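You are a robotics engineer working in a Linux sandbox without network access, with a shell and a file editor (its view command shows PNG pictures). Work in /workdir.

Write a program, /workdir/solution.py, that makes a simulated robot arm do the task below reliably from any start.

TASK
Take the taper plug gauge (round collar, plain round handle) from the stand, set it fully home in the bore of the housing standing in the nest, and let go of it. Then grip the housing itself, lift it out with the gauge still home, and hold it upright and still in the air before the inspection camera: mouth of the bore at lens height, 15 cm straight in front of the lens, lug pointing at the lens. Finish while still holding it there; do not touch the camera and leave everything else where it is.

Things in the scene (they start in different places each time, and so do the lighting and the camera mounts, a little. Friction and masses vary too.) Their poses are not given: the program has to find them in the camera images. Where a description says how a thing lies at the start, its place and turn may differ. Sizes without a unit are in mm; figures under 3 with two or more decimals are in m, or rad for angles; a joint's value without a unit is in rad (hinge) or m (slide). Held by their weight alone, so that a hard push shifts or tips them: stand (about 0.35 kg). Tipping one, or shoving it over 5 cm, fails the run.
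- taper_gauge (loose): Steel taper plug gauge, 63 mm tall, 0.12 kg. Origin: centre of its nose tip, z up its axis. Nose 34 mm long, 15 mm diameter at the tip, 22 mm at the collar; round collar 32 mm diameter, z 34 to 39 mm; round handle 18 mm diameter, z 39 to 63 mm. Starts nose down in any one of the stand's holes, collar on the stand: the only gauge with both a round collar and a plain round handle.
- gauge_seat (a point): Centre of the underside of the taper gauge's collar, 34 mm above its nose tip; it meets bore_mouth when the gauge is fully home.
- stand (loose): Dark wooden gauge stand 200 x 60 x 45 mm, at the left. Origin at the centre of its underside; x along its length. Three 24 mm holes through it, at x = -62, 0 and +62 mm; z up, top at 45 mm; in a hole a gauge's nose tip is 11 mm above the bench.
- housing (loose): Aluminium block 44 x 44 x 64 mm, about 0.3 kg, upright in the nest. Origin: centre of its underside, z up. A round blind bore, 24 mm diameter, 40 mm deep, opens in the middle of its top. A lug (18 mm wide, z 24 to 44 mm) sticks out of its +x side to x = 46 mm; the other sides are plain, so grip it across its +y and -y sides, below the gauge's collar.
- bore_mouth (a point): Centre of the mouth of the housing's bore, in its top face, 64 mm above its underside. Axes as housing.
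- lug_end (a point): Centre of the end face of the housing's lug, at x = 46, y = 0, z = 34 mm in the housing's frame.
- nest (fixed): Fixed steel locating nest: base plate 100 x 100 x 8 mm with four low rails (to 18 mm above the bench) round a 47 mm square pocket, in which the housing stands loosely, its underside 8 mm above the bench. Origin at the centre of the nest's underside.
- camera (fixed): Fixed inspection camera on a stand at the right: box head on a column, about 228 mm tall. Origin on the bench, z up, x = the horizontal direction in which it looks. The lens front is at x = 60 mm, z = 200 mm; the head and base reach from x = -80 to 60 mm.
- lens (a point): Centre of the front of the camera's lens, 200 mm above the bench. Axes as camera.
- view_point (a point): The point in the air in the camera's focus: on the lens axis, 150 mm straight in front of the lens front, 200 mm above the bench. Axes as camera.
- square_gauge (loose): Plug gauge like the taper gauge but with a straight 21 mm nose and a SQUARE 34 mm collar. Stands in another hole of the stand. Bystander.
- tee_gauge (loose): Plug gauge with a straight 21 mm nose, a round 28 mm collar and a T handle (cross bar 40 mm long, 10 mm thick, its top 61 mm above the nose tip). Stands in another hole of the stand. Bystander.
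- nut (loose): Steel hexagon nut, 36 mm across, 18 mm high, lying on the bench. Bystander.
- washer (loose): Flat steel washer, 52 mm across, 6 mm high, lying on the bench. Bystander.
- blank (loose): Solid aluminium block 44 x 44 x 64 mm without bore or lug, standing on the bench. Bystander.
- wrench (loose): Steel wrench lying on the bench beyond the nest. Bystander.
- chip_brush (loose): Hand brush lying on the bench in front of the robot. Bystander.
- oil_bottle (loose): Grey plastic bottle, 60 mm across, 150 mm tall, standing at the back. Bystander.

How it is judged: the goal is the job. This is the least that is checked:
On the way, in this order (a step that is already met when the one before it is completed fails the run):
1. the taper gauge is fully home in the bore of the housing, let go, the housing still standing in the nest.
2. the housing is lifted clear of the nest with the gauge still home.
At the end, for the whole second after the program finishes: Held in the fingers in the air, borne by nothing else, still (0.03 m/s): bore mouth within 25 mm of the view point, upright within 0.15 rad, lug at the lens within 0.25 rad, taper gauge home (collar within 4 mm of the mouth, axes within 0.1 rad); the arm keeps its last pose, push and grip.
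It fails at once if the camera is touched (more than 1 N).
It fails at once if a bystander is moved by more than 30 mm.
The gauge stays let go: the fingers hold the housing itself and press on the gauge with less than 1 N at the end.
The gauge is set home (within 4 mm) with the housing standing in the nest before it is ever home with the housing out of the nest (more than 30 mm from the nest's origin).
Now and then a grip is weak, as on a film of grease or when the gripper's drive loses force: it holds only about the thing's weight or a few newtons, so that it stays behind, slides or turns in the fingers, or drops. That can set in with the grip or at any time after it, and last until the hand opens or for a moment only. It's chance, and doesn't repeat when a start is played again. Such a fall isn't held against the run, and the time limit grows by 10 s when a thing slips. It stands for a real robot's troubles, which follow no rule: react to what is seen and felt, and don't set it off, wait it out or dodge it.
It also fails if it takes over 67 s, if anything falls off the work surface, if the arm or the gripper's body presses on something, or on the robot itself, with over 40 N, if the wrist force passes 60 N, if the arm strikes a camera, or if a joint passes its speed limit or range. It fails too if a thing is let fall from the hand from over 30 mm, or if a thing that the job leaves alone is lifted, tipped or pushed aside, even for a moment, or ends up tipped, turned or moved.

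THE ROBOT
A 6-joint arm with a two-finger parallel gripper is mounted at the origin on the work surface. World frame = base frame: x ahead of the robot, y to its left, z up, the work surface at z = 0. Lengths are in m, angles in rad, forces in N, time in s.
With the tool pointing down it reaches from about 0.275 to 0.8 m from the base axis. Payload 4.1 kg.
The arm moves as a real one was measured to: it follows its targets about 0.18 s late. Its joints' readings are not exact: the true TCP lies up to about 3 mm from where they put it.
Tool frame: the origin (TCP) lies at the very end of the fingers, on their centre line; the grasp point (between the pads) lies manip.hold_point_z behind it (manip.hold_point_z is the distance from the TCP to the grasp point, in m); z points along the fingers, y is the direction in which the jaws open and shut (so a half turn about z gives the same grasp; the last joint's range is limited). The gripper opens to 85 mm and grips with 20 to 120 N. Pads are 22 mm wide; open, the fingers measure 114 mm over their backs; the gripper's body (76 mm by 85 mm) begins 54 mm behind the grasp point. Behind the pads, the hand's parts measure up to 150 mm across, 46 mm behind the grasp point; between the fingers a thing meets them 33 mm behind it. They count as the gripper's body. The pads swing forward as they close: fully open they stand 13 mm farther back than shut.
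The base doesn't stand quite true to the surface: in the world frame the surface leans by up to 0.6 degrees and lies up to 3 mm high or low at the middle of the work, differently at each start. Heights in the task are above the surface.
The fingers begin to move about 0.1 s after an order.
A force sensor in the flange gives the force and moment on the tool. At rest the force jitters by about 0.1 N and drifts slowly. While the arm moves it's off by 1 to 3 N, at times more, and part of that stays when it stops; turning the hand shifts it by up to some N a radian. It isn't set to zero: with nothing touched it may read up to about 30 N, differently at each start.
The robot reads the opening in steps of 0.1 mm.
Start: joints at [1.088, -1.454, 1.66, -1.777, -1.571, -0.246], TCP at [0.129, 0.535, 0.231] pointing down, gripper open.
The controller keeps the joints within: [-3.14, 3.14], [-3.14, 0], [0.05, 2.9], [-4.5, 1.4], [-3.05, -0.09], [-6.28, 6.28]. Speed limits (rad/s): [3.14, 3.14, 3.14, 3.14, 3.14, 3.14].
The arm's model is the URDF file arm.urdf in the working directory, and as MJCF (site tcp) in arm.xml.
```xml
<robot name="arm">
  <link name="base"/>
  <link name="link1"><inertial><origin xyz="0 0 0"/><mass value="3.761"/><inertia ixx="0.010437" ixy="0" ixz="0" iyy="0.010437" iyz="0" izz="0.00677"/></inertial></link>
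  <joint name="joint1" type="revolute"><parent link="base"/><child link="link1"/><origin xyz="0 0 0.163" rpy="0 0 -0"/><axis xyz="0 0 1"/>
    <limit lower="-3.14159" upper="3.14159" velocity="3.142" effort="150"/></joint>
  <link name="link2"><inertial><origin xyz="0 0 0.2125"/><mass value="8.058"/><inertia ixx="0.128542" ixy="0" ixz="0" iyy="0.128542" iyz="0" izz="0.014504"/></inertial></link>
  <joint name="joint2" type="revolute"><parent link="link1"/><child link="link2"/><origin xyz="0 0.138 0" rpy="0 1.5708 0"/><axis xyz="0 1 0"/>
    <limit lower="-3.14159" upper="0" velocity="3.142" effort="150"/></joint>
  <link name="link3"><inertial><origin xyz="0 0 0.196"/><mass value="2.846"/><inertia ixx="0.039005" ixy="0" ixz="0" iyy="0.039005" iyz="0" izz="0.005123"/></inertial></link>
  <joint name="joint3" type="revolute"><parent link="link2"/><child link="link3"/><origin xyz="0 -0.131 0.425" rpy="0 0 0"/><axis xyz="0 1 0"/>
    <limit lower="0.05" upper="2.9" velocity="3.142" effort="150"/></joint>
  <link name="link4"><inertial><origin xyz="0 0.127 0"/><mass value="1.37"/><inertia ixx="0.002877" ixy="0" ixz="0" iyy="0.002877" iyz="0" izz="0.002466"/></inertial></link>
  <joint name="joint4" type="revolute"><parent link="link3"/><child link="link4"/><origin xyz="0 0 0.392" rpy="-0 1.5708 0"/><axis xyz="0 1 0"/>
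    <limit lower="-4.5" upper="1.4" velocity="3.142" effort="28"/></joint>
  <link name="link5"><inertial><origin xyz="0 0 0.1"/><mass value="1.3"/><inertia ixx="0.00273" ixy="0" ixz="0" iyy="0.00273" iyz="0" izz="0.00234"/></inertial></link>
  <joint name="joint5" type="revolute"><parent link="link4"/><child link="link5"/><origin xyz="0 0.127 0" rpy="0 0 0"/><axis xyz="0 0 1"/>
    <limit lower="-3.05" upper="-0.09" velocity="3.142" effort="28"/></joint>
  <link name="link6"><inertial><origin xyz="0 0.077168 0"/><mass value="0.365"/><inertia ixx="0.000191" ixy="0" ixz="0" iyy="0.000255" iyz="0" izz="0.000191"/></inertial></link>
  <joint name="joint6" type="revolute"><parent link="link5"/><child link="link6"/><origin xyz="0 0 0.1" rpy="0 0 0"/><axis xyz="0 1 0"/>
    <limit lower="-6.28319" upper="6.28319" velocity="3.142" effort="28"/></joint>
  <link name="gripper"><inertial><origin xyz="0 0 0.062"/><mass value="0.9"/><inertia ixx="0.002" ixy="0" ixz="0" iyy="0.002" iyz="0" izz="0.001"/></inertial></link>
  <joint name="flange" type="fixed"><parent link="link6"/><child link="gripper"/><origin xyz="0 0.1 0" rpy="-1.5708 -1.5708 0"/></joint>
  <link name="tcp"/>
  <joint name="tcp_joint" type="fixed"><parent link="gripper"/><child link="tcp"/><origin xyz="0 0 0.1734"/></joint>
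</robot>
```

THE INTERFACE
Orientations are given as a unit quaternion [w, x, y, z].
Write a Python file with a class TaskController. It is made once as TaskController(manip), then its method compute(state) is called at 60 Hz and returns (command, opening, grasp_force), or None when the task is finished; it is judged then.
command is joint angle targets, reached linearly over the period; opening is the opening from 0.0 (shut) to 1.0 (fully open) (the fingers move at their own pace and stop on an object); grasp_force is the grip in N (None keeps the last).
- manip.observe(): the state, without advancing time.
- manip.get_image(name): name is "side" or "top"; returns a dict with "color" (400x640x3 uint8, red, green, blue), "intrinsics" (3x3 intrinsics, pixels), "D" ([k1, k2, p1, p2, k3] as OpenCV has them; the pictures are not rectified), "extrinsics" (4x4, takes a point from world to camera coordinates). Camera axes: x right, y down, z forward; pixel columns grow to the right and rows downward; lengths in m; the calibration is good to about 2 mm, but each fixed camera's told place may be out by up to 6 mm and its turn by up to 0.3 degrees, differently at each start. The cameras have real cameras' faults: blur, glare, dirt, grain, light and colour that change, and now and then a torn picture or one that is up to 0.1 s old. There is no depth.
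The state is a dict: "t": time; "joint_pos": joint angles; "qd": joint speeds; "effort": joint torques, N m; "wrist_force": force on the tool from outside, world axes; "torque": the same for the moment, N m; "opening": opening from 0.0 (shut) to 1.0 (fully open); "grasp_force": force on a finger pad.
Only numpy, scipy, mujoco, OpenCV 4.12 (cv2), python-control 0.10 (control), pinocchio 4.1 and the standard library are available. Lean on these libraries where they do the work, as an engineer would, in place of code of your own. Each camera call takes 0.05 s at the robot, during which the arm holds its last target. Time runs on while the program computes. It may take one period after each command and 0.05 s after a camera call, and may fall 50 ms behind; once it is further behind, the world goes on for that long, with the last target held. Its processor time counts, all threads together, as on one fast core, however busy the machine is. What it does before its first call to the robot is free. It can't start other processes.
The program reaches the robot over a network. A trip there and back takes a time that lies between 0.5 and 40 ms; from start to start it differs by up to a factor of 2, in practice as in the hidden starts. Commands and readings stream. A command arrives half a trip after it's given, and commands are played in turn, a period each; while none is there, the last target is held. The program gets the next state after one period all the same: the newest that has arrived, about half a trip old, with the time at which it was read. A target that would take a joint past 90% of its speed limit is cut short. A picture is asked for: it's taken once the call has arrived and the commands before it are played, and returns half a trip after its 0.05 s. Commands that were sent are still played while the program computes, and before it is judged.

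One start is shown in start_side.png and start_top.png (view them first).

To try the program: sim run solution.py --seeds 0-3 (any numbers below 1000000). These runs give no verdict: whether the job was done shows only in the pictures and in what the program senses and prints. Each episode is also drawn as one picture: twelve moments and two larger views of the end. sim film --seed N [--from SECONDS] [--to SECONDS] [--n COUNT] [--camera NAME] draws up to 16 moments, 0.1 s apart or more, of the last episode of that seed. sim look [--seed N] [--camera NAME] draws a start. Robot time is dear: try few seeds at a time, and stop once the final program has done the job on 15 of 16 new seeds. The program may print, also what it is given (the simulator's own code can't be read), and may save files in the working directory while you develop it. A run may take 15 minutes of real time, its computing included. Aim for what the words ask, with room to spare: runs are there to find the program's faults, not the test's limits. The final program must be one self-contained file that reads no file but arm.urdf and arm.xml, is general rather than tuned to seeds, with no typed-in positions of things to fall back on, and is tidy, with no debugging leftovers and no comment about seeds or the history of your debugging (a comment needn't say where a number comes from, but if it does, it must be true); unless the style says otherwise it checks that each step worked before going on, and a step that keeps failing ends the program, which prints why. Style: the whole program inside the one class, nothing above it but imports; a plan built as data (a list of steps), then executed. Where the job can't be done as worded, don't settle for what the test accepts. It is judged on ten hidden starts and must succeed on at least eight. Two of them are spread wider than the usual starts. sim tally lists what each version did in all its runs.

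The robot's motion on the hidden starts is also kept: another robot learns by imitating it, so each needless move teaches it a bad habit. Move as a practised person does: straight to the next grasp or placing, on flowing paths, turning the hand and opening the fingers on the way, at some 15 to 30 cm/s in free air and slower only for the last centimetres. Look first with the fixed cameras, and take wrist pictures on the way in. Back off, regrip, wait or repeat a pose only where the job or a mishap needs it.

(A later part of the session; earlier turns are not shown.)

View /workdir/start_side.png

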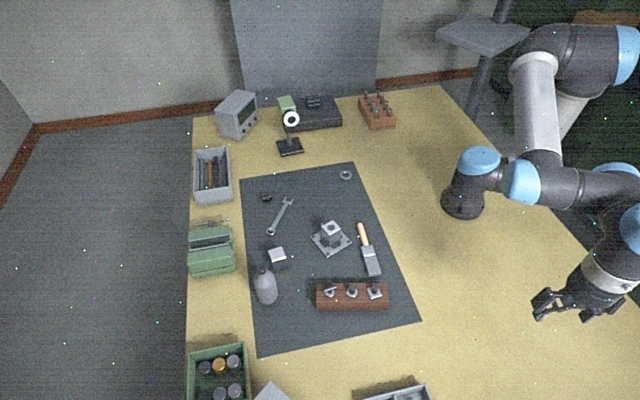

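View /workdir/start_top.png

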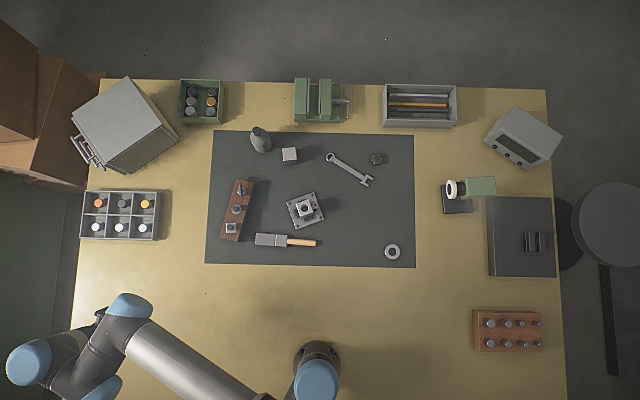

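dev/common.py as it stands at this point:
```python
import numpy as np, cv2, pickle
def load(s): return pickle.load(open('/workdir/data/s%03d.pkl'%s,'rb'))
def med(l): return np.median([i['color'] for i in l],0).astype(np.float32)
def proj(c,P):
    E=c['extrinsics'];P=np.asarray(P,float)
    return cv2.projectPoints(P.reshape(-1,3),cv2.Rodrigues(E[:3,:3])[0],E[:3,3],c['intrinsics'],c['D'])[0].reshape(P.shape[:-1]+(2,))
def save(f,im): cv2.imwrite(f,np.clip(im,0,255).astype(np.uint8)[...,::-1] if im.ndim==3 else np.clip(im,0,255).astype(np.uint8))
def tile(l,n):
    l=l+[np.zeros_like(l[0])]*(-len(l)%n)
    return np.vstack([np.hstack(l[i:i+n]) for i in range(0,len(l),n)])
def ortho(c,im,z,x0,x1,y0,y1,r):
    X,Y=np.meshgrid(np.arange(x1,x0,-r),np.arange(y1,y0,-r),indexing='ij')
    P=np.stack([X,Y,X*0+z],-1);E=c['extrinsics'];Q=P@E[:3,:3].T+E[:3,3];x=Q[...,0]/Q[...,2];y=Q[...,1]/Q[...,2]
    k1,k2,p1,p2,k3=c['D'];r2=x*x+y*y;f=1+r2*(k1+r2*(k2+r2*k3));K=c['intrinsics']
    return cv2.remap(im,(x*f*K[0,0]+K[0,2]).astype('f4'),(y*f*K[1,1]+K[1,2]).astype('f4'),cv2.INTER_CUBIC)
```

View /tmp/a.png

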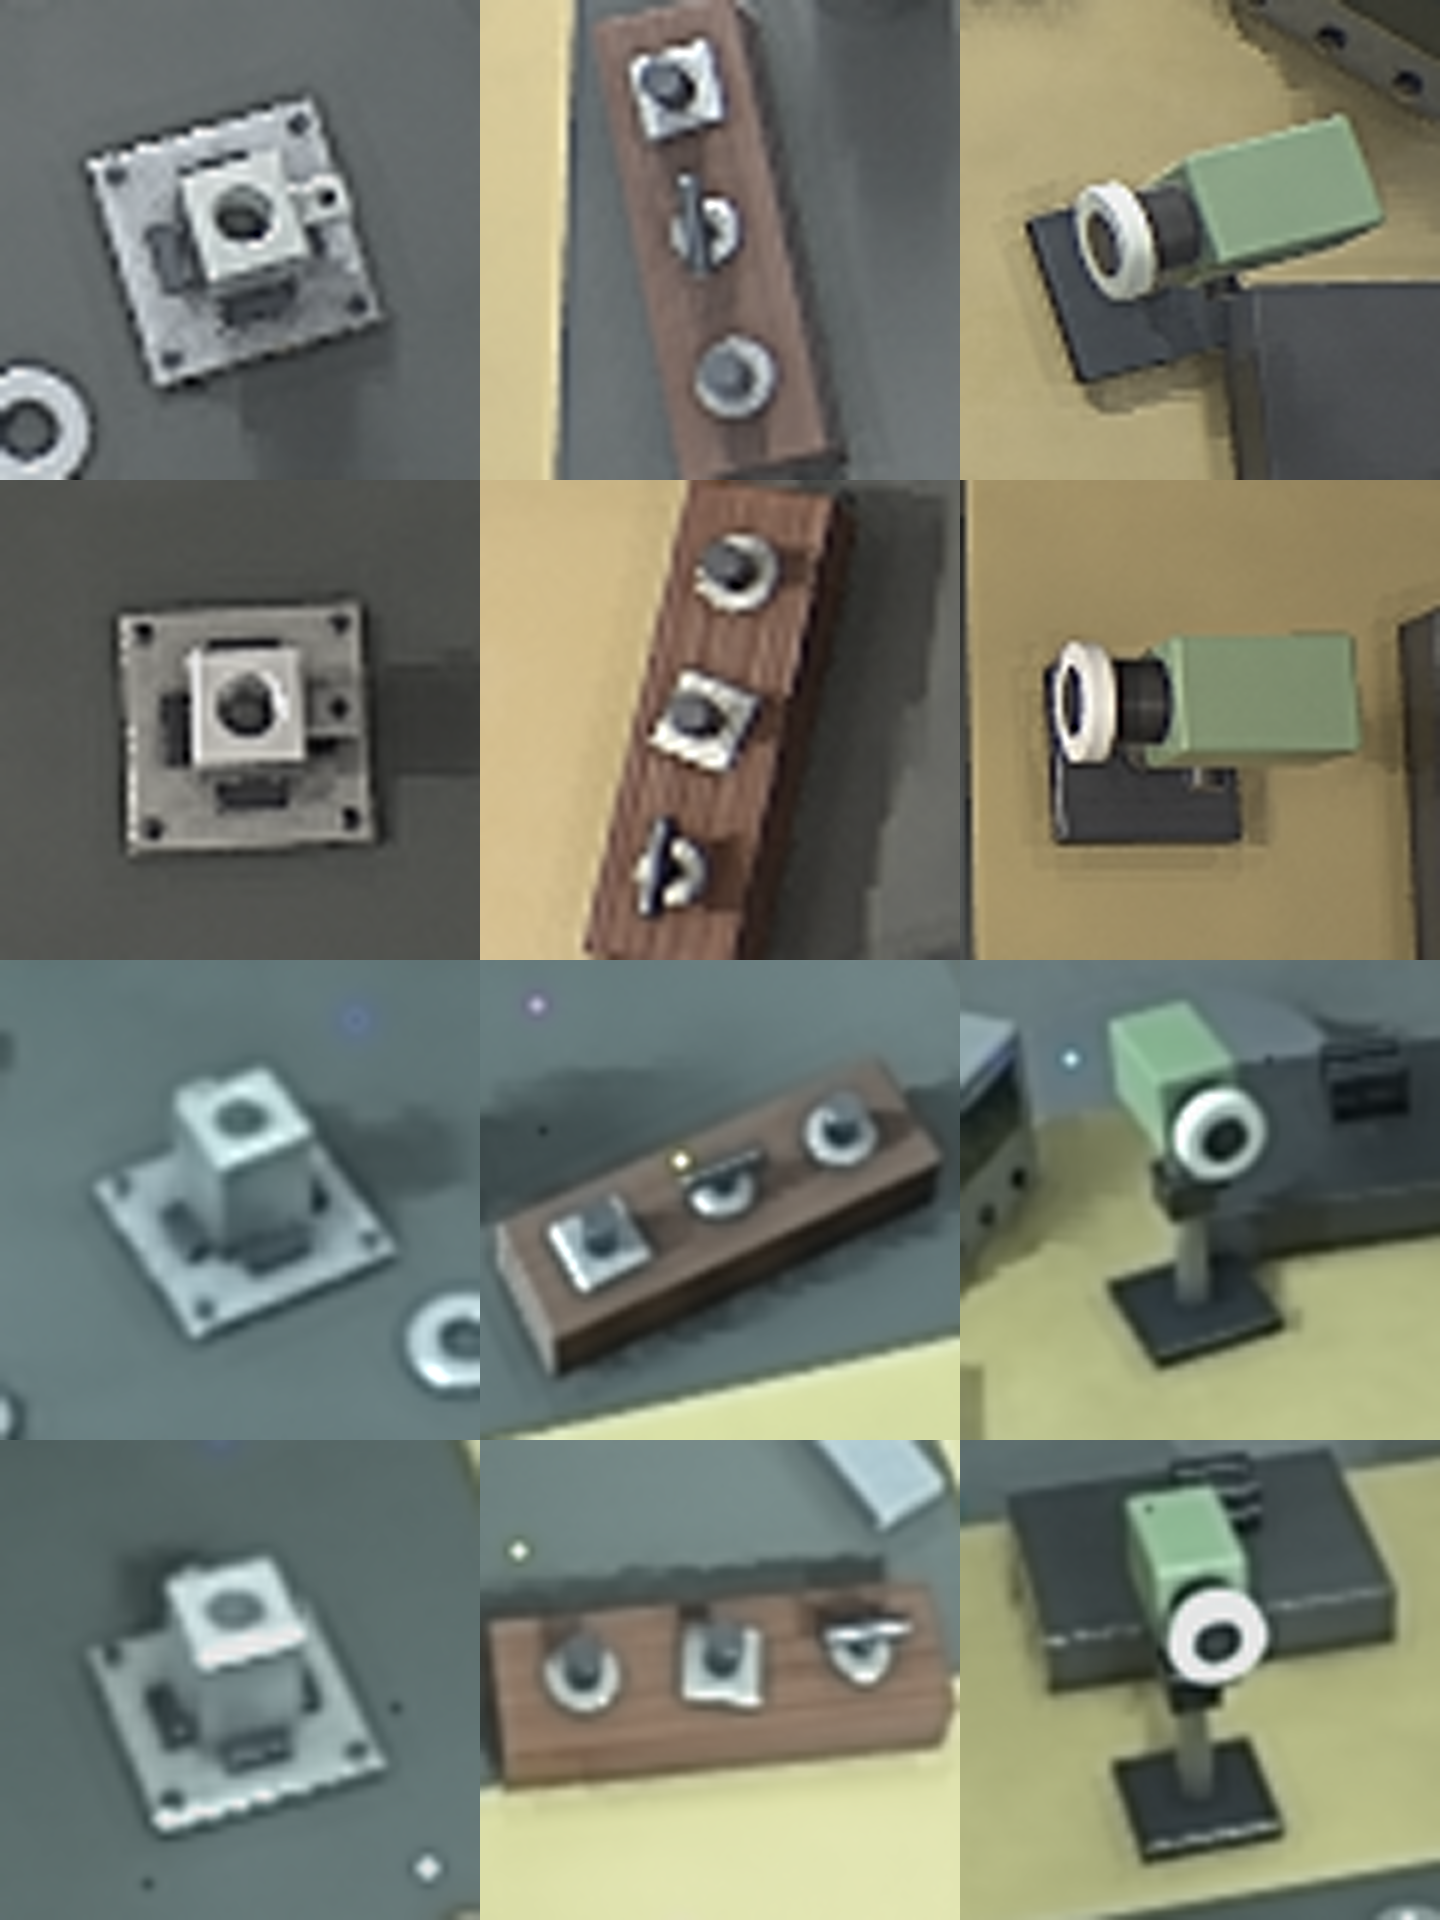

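```bash
cd /workdir/dev; cat > vis.py <<'E'
import cv2
import numpy as np
from scipy.optimize import least_squares
from scipy.spatial.transform import Rotation


class Vision:
    # ------------------------------------------------------------------ shapes
    # A shape is a list of convex solids, listed so that later ones hide earlier ones.
    # A solid is (faces, outward normals, patch number of each face, rough colour).

    STEEL, DARK, WOOD = (150, 150, 150), (50, 50, 50), (140, 90, 75)
    BRIGHT, GREEN, MAT, BENCH = (210, 210, 210), (120, 160, 115), (80, 82, 80), (165, 150, 100)

    @staticmethod
    def _turn(yaw):
        c, s = np.cos(yaw), np.sin(yaw)
        return np.array([[c, -s, 0.0], [s, c, 0.0], [0.0, 0.0, 1.0]])

    @staticmethod
    def _prism(outline, z0, z1, colour, patches):
        """Upright prism over a counter-clockwise outline; sizes in mm."""
        n = len(outline)
        low, high = (np.c_[outline, np.full(n, z)] / 1000.0 for z in (z0, z1))
        sides = np.stack([low, np.roll(low, -1, 0), np.roll(high, -1, 0), high], 1)
        faces = np.concatenate([sides.repeat(4, 1), np.stack([low, high]).repeat(16 // n, 1)])
        edge = np.roll(low, -1, 0) - low
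        normals = np.r_[np.cross(edge, [0, 0, 1]), [[0, 0, -1], [0, 0, 1]]]
        return faces, normals, np.array(patches), colour

    def _box(self, x, y, z, colour):
        outline = [(x[0], y[0]), (x[1], y[0]), (x[1], y[1]), (x[0], y[1])]
        return self._prism(np.array(outline, float), *z, colour, range(6))

    def _rod(self, diameter, z, colour, at=(0, 0)):
        a = np.arange(16) * np.pi / 8
        outline = at + 0.506 * diameter * np.c_[np.cos(a), np.sin(a)]
        return self._prism(outline, *z, colour, [0] * 16 + [1, 1])

    @staticmethod
    def _moved(shape, rotation, shift):
        return [(f @ rotation.T + shift, n @ rotation.T, p, c) for f, n, p, c in shape]

    def _along_x(self, shape, height):
        """The shape laid over so that its z axis runs along x at the given height."""
        return self._moved(shape, np.array([[0, 0, 1.0], [0, 1, 0], [-1, 0, 0]]), [0, 0, height])

    def _make_shapes(self):
        box, rod = self._box, self._rod
        handle = rod(18, (5, 29), self.DARK)
        housing = [box((22, 46), (-9, 9), (32, 52), self.STEEL),
                   rod(8, (52, 52), self.DARK, (36, 0)),
                   box((-22, 22), (-22, 22), (8, 72), self.BRIGHT),
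                   rod(24, (72, 72), self.DARK)]
        nest = [box((-50, 50), (-50, 50), (0, 8), self.STEEL)]
        for k in range(4):
            nest += self._moved([rod(9, (8, 8), self.DARK, (40, 40)),
                                 box((23.5, 31.5), (-14, 14), (8, 18), self.DARK)],
                                self._turn(k * np.pi / 2), 0.0)
        P=self.P
        return {
            "stand": [box((-100, 100), (-30, 30), (0, 45), self.WOOD)],
            "taper": [rod(32, (0, 5), self.STEEL), handle],
            "square": [box((-17, 17), (-17, 17), (0, 5), self.STEEL), handle],
            "tee": [rod(28, (0, 5), self.STEEL), rod(12, (5, 20), self.DARK)]
                   + self._along_x([rod(10, (-20, 20), self.DARK)], 0.022),
            "nest": nest + housing,
            "housing": housing,
            "camera": [box((P[0], P[1]), (-P[2], P[2]), (0, P[3]), self.DARK),
                       box((-80, P[4]), (-P[5], P[5]), (P[6], P[7]), self.GREEN)]
                      + self._along_x([rod(P[8], (P[4], P[9]), self.DARK), rod(P[10], (P[9], P[11]), self.BRIGHT),
                                       rod(P[12], (P[11], P[11]), self.DARK)], 0.2),
        }
    P=np.array([-70,20,40,10,10,27,172,228,42,46,60,60,30.])

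    # ------------------------------------------------------------------ pictures

    @staticmethod
    def _view(shots):
        """One clean picture with its calibration, from several shots of a camera."""
        stack = np.sort(np.array([s["color"] for s in shots]), 0)
        image = (stack[1:-1] if len(shots) > 2 else stack).mean(0, dtype=np.float32)
        pose = np.asarray(shots[0]["extrinsics"], float)
        return {"image": image, "K": np.asarray(shots[0]["intrinsics"], float),
                "D": np.asarray(shots[0]["D"], float), "R": pose[:3, :3],
                "eye": -pose[:3, :3].T @ pose[:3, 3]}

    @staticmethod
    def _project(view, points):
        p = (np.asarray(points) - view["eye"]) @ view["R"].T
        x, y = p[..., 0] / p[..., 2], p[..., 1] / p[..., 2]
        k1, k2, p1, p2, k3 = view["D"]
        r2 = x * x + y * y
        gain = 1 + r2 * (k1 + r2 * (k2 + r2 * k3)) + 2 * (p1 * y + p2 * x)
        K = view["K"]
        return np.stack([(x * gain + p2 * r2) * K[0, 0] + K[0, 2],
                         (y * gain + p1 * r2) * K[1, 1] + K[1, 2]], -1)

    @staticmethod
    def _unproject(view, pixel, height):
        xy = cv2.undistortPoints(np.array([[pixel]], float), view["K"], view["D"])[0, 0]
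        ray = np.append(xy, 1.0) @ view["R"]
        return view["eye"] + ray * (height - view["eye"][2]) / ray[2]

    def _placed(self, shape, pose, height=0.0):
        return self._moved(shape, self._turn(pose[2]), [pose[0], pose[1], height])

    def _window(self, view, points, margin):
        uv = self._project(view, points).reshape(-1, 2)
        size = view["image"].shape[1::-1]
        low = np.clip(np.floor(uv.min(0)) - margin, 0, np.subtract(size, 2)).astype(int)
        high = np.clip(np.ceil(uv.max(0)) + margin + 1, low + 2, size).astype(int)
        return np.s_[low[1]:high[1], low[0]:high[0]]

    def _outline(self, view, shape, margin):
        return self._window(view, np.concatenate([solid[0] for solid in shape]), margin)

    def _draw(self, view, shape, window, fine=4):
        """Share of each pixel covered by each patch (0 is the background, then 6 per solid)."""
        h, w = (s.stop - s.start for s in window)
        faces, normals = (np.concatenate([solid[k] for solid in shape]) for k in (0, 1))
        patches = np.concatenate([1 + 6 * i + solid[2] for i, solid in enumerate(shape)])
        seen = np.einsum("ij,ij->i", normals, view["eye"] - faces[:, 0]) > 0
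        used, number = np.unique(np.r_[0, patches[seen]], return_inverse=True)
        uv = self._project(view, faces[seen]) - (window[1].start, window[0].start)
        corners = np.rint(((uv + 0.5) * fine - 0.5) * 16).astype(np.int32)
        canvas = np.zeros((h * fine, w * fine), np.uint8)
        for polygon, k in zip(corners, number[1:].tolist()):
            cv2.fillConvexPoly(canvas, polygon, k, cv2.LINE_8, 4)
        cell = (np.arange(h * fine)[:, None] // fine * w + np.arange(w * fine) // fine) * len(used)
        count = np.bincount((cell + canvas).ravel(), minlength=h * w * len(used))
        cover = count.reshape(h, w, -1).astype(np.float32) / fine ** 2
        return cv2.GaussianBlur(cover, (3, 3), 0.55).reshape(h, w, -1), used

    def _match(self, view, shape, pose, yaws, window, mix, ground, height):
        """Best place and turn of the shape within a window, by template matching."""
        mix = np.array(mix, np.float32).T
        scene = view["image"][window] @ mix
        colours = np.array([ground] + [solid[3] for solid in shape for _ in range(6)], np.float32)
        anchor = self._project(view, [pose[0], pose[1], height])
        best = (-1.0, pose)
        for yaw in yaws:
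            placed = self._placed(shape, (pose[0], pose[1], yaw))
            frame = self._outline(view, placed, 3)
            cover, used = self._draw(view, placed, frame, 2)
            score = cv2.matchTemplate(scene, cover @ (colours[used] @ mix), cv2.TM_CCOEFF_NORMED)
            _, peak, _, at = cv2.minMaxLoc(score)
            if peak > best[0]:
                pixel = anchor + at + (window[1].start - frame[1].start, window[0].start - frame[0].start)
                best = (peak, np.append(self._unproject(view, pixel, height)[:2], yaw))
        return best

    def _misfit(self, view, shape, window, weight, ground):
        """Picture minus drawing, each patch painted in the colour that suits it best."""
        cover, _ = self._draw(view, shape, window)
        inside = weight > 0
        w = weight[inside][:, None]
        a = cover[inside] * w
        b = view["image"][window][inside] * w - a[:, :1] * ground[inside]
        a = a[:, 1:]
        paint = np.linalg.solve(a.T @ a + 1e-3 * np.eye(a.shape[1]), a.T @ b)
        return b - a @ paint

    def _surround(self, view, shape, window):
        """Pixels on and next to the shape, and the background continued under them."""
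        free = (self._draw(view, shape, window)[0][..., 0] > 0.97).astype(np.float32)
        image = view["image"][window]
        share = cv2.GaussianBlur(free, (0, 0), 1.5)[..., None] + 1e-6
        ground = cv2.GaussianBlur(image * free[..., None], (0, 0), 1.5) / share
        return cv2.dilate(1 - free, np.ones((3, 3))), ground

    def _fit(self, view, build, start, steps, rounds=4, window=None):
        """Refine the parameters of build() until its drawing agrees with the picture."""
        p = np.array(start, float)
        window = window or self._outline(view, build(p), 5)
        for _ in range(rounds):
            weight, ground = self._surround(view, build(p), window)
            def misfit(x):
                return self._misfit(view, build(x), window, weight, ground)
            r = misfit(p)
            slopes = np.stack([misfit(p + d) - misfit(p - d) for d in np.diag(steps) / 2], -1)
            size = np.linalg.norm(r, axis=1)
            trust = 1 / np.sqrt(1 + (size / (3 * np.median(size) + 1e-6)) ** 2)
            move = np.linalg.lstsq((slopes * trust[:, None, None]).reshape(-1, len(p)),
                                   -(r * trust[:, None]).ravel(), rcond=None)[0]
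            p += np.clip(1.3 * move, -2.5, 2.5) * steps
            if np.abs(move).max() < 0.1:
                break
        return p

    def _compare(self, view, shapes, window):
        """Misfit of each of several rival shapes, relative to the best of them."""
        ground = self._surround(view, sum(shapes, []), window)[1]
        weight = np.ones(ground.shape[:2], np.float32)
        return np.array([np.sum(self._misfit(view, s, window, weight, ground) ** 2) for s in shapes])

    def _find(self, views, name, area, yaws, mix, ground, height):
        """Pose of a thing in each view: a search of the area from above, then a close fit."""
        shape, top = self.shapes[name], views["top"]
        corners = [(x, y, z) for x in area[0] for y in area[1] for z in (0.0, height)]
        score, pose = self._match(top, shape, np.mean(area, 1), yaws, self._window(top, corners, 0),
                                  mix, ground, height)
        poses = {}
        for key, view in views.items():
            near = pose[2] + np.array([-0.1, 0.0, 0.1] if view is top else [0.0])
            window = self._outline(view, self._placed(shape, pose), 12)
            s2, pose = self._match(view, shape, pose, near, window, mix, ground, height)
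            pose = poses[key] = self._fit(view, lambda p: self._placed(shape, p), pose, (0.0015, 0.0015, 0.025))
            self.log.append((name,key,round(score,2),round(s2,2)))
        return poses
E
cat > t1.py <<'E'
from common import *; from vis import *; import time
cv2.setNumThreads(1)
V=Vision();V.shapes=V._make_shapes()
def ov(view,shape,f=5,w=40):
    uv=V._project(view,np.concatenate([s[0] for s in shape])).reshape(-1,2);c=((uv.min(0)+uv.max(0))/2).astype(int)
    im=view['image'][c[1]-w:c[1]+w,c[0]-w:c[0]+w];im=im*230/np.percentile(im,99.5)
    im=cv2.resize(im,None,fx=f,fy=f,interpolation=cv2.INTER_CUBIC)
    for F,N,P,_ in shape:
        for a,n,p in zip(F,N,P):
            if n@(view['eye']-a[0])>0 and (len(P)==6 or p==1):
                cv2.polylines(im,[np.rint(((V._project(view,a)-c+w+.5)*f-.5)*16).astype('i4')],True,(255,0,0),1,cv2.LINE_8,4)
    return im
if __name__=='__main__':
  T={};R=[]
  for s in range(20):
    d=load(s);views={n:V._view(d[n][:4]) for n in d};V.log=[];t=time.process_time()
    r={}
    r['stand']=V._find(views,'stand',((.2,.85),(0,.6)),np.arange(0,np.pi,np.pi/18),[(1,-1.5,.5)],V.MAT,.045)
    r['nest']=V._find(views,'nest',((.25,.8),(-.35,.35)),np.arange(0,np.pi/2,np.pi/16)-np.pi*.75,[(1,1,1)],V.MAT,.03)
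    r['camera']=V._find(views,'camera',((.25,.8),(-.7,-.15)),np.arange(0,np.pi,np.pi/16),[(-3,3,0),(0,0,1)],V.BENCH,.2)
    print(s,round(time.process_time()-t,2),[l[2:] for l in V.log]);print('   ',*[(r[k]['top'].round(3),((r[k]['side']-r[k]['top'])*1000).round(1)) for k in r])
    R.append(r)
    for k in r:
        for n in views: T.setdefault(k,[]).append(ov(views[n],V._placed(V.shapes[k],r[k][n]),3))
  for k in T: save('/tmp/%s.png'%k,tile(T[k],8))
  pickle.dump(R,open('/tmp/R.pkl','wb'))
E
export OMP_NUM_THREADS=1 OPENBLAS_NUM_THREADS=1; python t1.py | sed 's/array//g'
```

View /tmp/camera.png

```text
0 0.76 [(0.79, 0.8), (0.79, 0.79), (0.61, 0.63), (0.61, 0.43), (0.66, 0.66), (0.66, 0.69)]
    (([0.528, 0.316, 0.23 ]), ([ 1.8, -9.4, -3.6])) (([ 0.508, -0.089, -1.3  ]), ([ 3.9, -8.4, -2.4])) (([ 0.552, -0.469,  1.802]), ([  3.8, -12.6,   9.1]))
1 0.71 [(0.76, 0.81), (0.76, 0.78), (0.71, 0.72), (0.71, 0.64), (0.67, 0.7), (0.67, 0.64)]
    (([0.476, 0.289, 2.934]), ([ -7.7,  -4.1, -29.4])) (([ 0.489, -0.047, -2.162]), ([-6.3,  1. , -5.1])) (([ 0.475, -0.417,  1.665]), ([-5. , -1.7,  4.2]))
2 0.48 [(0.74, 0.74), (0.74, 0.81), (0.64, 0.68), (0.64, 0.58), (0.63, 0.64), (0.63, 0.71)]
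    (([0.503, 0.292, 2.933]), ([ 0.7,  4. , -0.5])) (([ 0.498, -0.072, -1.821]), ([ 4.7, 10.5,  1.9])) (([ 0.579, -0.446,  1.381]), ([ 1.6, 10.1,  2.8]))
3 0.69 [(0.82, 0.82), (0.82, 0.9), (0.64, 0.67), (0.64, 0.64), (0.68, 0.7), (0.68, 0.72)]
    (([0.528, 0.301, 0.049]), ([ -0.6,   4.7, -23. ])) (([ 0.495,  0.076, -1.915]), ([  0.7,   6.2, -16.6])) (([ 0.579, -0.431,  1.374]), ([-2.5, -3.2,  0.6]))
4 0.68 [(0.86, 0.86), (0.86, 0.82), (0.63, 0.63), (0.63, 0.63), (0.67, 0.67), (0.67, 0.67)]
    (([0.57 , 0.342, 2.936]), ([0.9, 1.9, 5.5])) (([ 0.563,  0.011, -2.217]), ([5.3, 2.7, 6. ])) (([ 0.559, -0.4  ,  1.545]), ([  8.2,  -5.6, -12.2]))
5 0.65 [(0.86, 0.86), (0.86, 0.89), (0.62, 0.66), (0.62, 0.63), (0.69, 0.68), (0.69, 0.66)]
    (([0.55 , 0.298, 3.02 ]), ([-0.7,  0.6, 16.2])) (([ 0.495,  0.107, -1.296]), ([2.2, 1.8, 7.6])) (([ 0.584, -0.483,  1.747]), ([ 6.5,  4.1, 21.6]))
6 0.62 [(0.71, 0.75), (0.71, 0.89), (0.68, 0.79), (0.68, 0.6), (0.63, 0.63), (0.63, 0.72)]
    (([ 0.53 ,  0.269, -0.064]), ([3.6, 5. , 2.3])) (([ 0.419, -0.058, -1.444]), ([ 1., -0.,  3.])) (([ 0.557, -0.493,  1.433]), ([ -3.9,  -0.8, -26.4]))
7 0.7 [(0.82, 0.82), (0.82, 0.83), (0.64, 0.72), (0.64, 0.65), (0.71, 0.7), (0.71, 0.65)]
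    (([0.461, 0.365, 3.009]), ([ 1.4,  0.9, -1.9])) (([ 0.457, -0.031, -1.483]), ([ 2.7,  2.7, -1.2])) (([ 0.468, -0.377,  1.626]), ([  4.7,  -4.6, -23.2]))
8 0.72 [(0.81, 0.81), (0.81, 0.86), (0.65, 0.69), (0.65, 0.69), (0.64, 0.64), (0.64, 0.65)]
    (([0.522, 0.307, 0.135]), ([-4.6, -3.6,  0.1])) (([ 0.515,  0.093, -2.272]), ([ -3.7,  -3.7, -11. ])) (([ 0.519, -0.478,  1.638]), ([-4.6, -9.2,  2. ]))
9 0.64 [(0.71, 0.72), (0.71, 0.88), (0.67, 0.7), (0.67, 0.56), (0.67, 0.69), (0.67, 0.68)]
    (([0.484, 0.337, 0.12 ]), ([-6.6,  8.2, 34.9])) (([ 0.475,  0.037, -1.186]), ([-2.4,  8.8, 12.7])) (([ 0.523, -0.384,  1.77 ]), ([-0.5, 11.9, 20.6]))
10 0.61 [(0.84, 0.85), (0.84, 0.76), (0.65, 0.74), (0.65, 0.58), (0.61, 0.64), (0.61, 0.66)]
    (([0.521, 0.267, 2.962]), ([-3.9,  6.7, 10.8])) (([ 0.442, -0.017, -1.1  ]), ([-0.8,  6.7,  9.3])) (([ 0.491, -0.456,  1.669]), ([1. , 5.6, 1.5]))
11 0.73 [(0.8, 0.8), (0.8, 0.77), (0.64, 0.69), (0.64, 0.64), (0.69, 0.68), (0.69, 0.7)]
    (([0.451, 0.334, 2.897]), ([12.7, -0.2,  8.7])) (([ 0.502, -0.075, -1.897]), ([13.1, -1. , -0.9])) (([ 0.468, -0.391,  1.446]), ([12.5, -6.7,  4.9]))
12 0.59 [(0.78, 0.77), (0.78, 0.76), (0.72, 0.73), (0.72, 0.68), (0.64, 0.71), (0.64, 0.7)]
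    (([0.465, 0.41 , 2.98 ]), ([-0.6, -1. , -0.3])) (([ 0.525, -0.076, -0.998]), ([ 2.2, -4.5, -7. ])) (([ 0.543, -0.353,  1.56 ]), ([  4.4, -14.4,  -7. ]))
13 0.69 [(0.68, 0.67), (0.68, 0.76), (0.68, 0.69), (0.68, 0.66), (0.67, 0.67), (0.67, 0.69)]
    (([0.547, 0.35 , 3.016]), ([-9.6, -3.6, 26.6])) (([ 0.597,  0.036, -0.988]), ([-7.9, -3.3,  6.9])) (([ 0.499, -0.414,  1.422]), ([-7.8, -9.1,  8.2]))
14 0.64 [(0.83, 0.83), (0.83, 0.91), (0.64, 0.63), (0.64, 0.55), (0.7, 0.7), (0.7, 0.67)]
    (([0.536, 0.294, 0.182]), ([ 4.9, -5.1,  2.3])) (([ 0.553, -0.012, -2.124]), ([ 6.3, -6.5,  1.4])) (([ 0.504, -0.421,  1.389]), ([  3.6,  -9.2, -12.8]))
15 0.56 [(0.79, 0.82), (0.79, 0.87), (0.68, 0.7), (0.68, 0.59), (0.62, 0.69), (0.62, 0.7)]
    (([0.506, 0.401, 3.064]), ([-2.8, -0.5,  3.3])) (([ 0.5  ,  0.027, -1.192]), ([ -1.6,   3.8, -12.1])) (([ 0.546, -0.347,  1.585]), ([-2.3,  6.6,  0.7]))
16 0.49 [(0.66, 0.67), (0.66, 0.86), (0.6, 0.65), (0.6, 0.62), (0.63, 0.66), (0.63, 0.67)]
    (([0.523, 0.298, 3.057]), ([ 6. , -0.3,  8.7])) (([ 0.516, -0.119, -2.347]), ([ 8.8, -4. , 12. ])) (([ 0.528, -0.428,  1.662]), ([  6.2, -11.6,   7.7]))
17 0.48 [(0.79, 0.83), (0.79, 0.87), (0.67, 0.68), (0.67, 0.56), (0.69, 0.72), (0.69, 0.7)]
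    (([0.533, 0.337, 3.073]), ([  5.3, -11.1,  -2.2])) (([ 0.529, -0.023, -1.314]), ([  6.7, -11.5,  -4.3])) (([ 0.563, -0.395,  1.54 ]), ([  6.2, -17.8, -17. ]))
18 0.67 [(0.82, 0.82), (0.82, 0.79), (0.66, 0.67), (0.66, 0.61), (0.61, 0.6), (0.61, 0.67)]
    (([0.525, 0.296, 2.929]), ([-0.9,  3.9, -9.4])) (([ 0.556,  0.066, -1.362]), ([0.3, 5.2, 0.7])) (([ 0.513, -0.471,  1.64 ]), ([ 0. ,  5.1, -8.9]))
19 0.65 [(0.78, 0.8), (0.78, 0.78), (0.69, 0.73), (0.69, 0.68), (0.65, 0.72), (0.65, 0.68)]
    (([0.519, 0.421, 2.931]), ([ 2.7, -6.8, -7.3])) (([ 0.501,  0.039, -2.062]), ([ 4.2, -5.9, -8.4])) (([ 0.548, -0.351,  1.557]), ([  4.1, -11.9, -14.3]))
```

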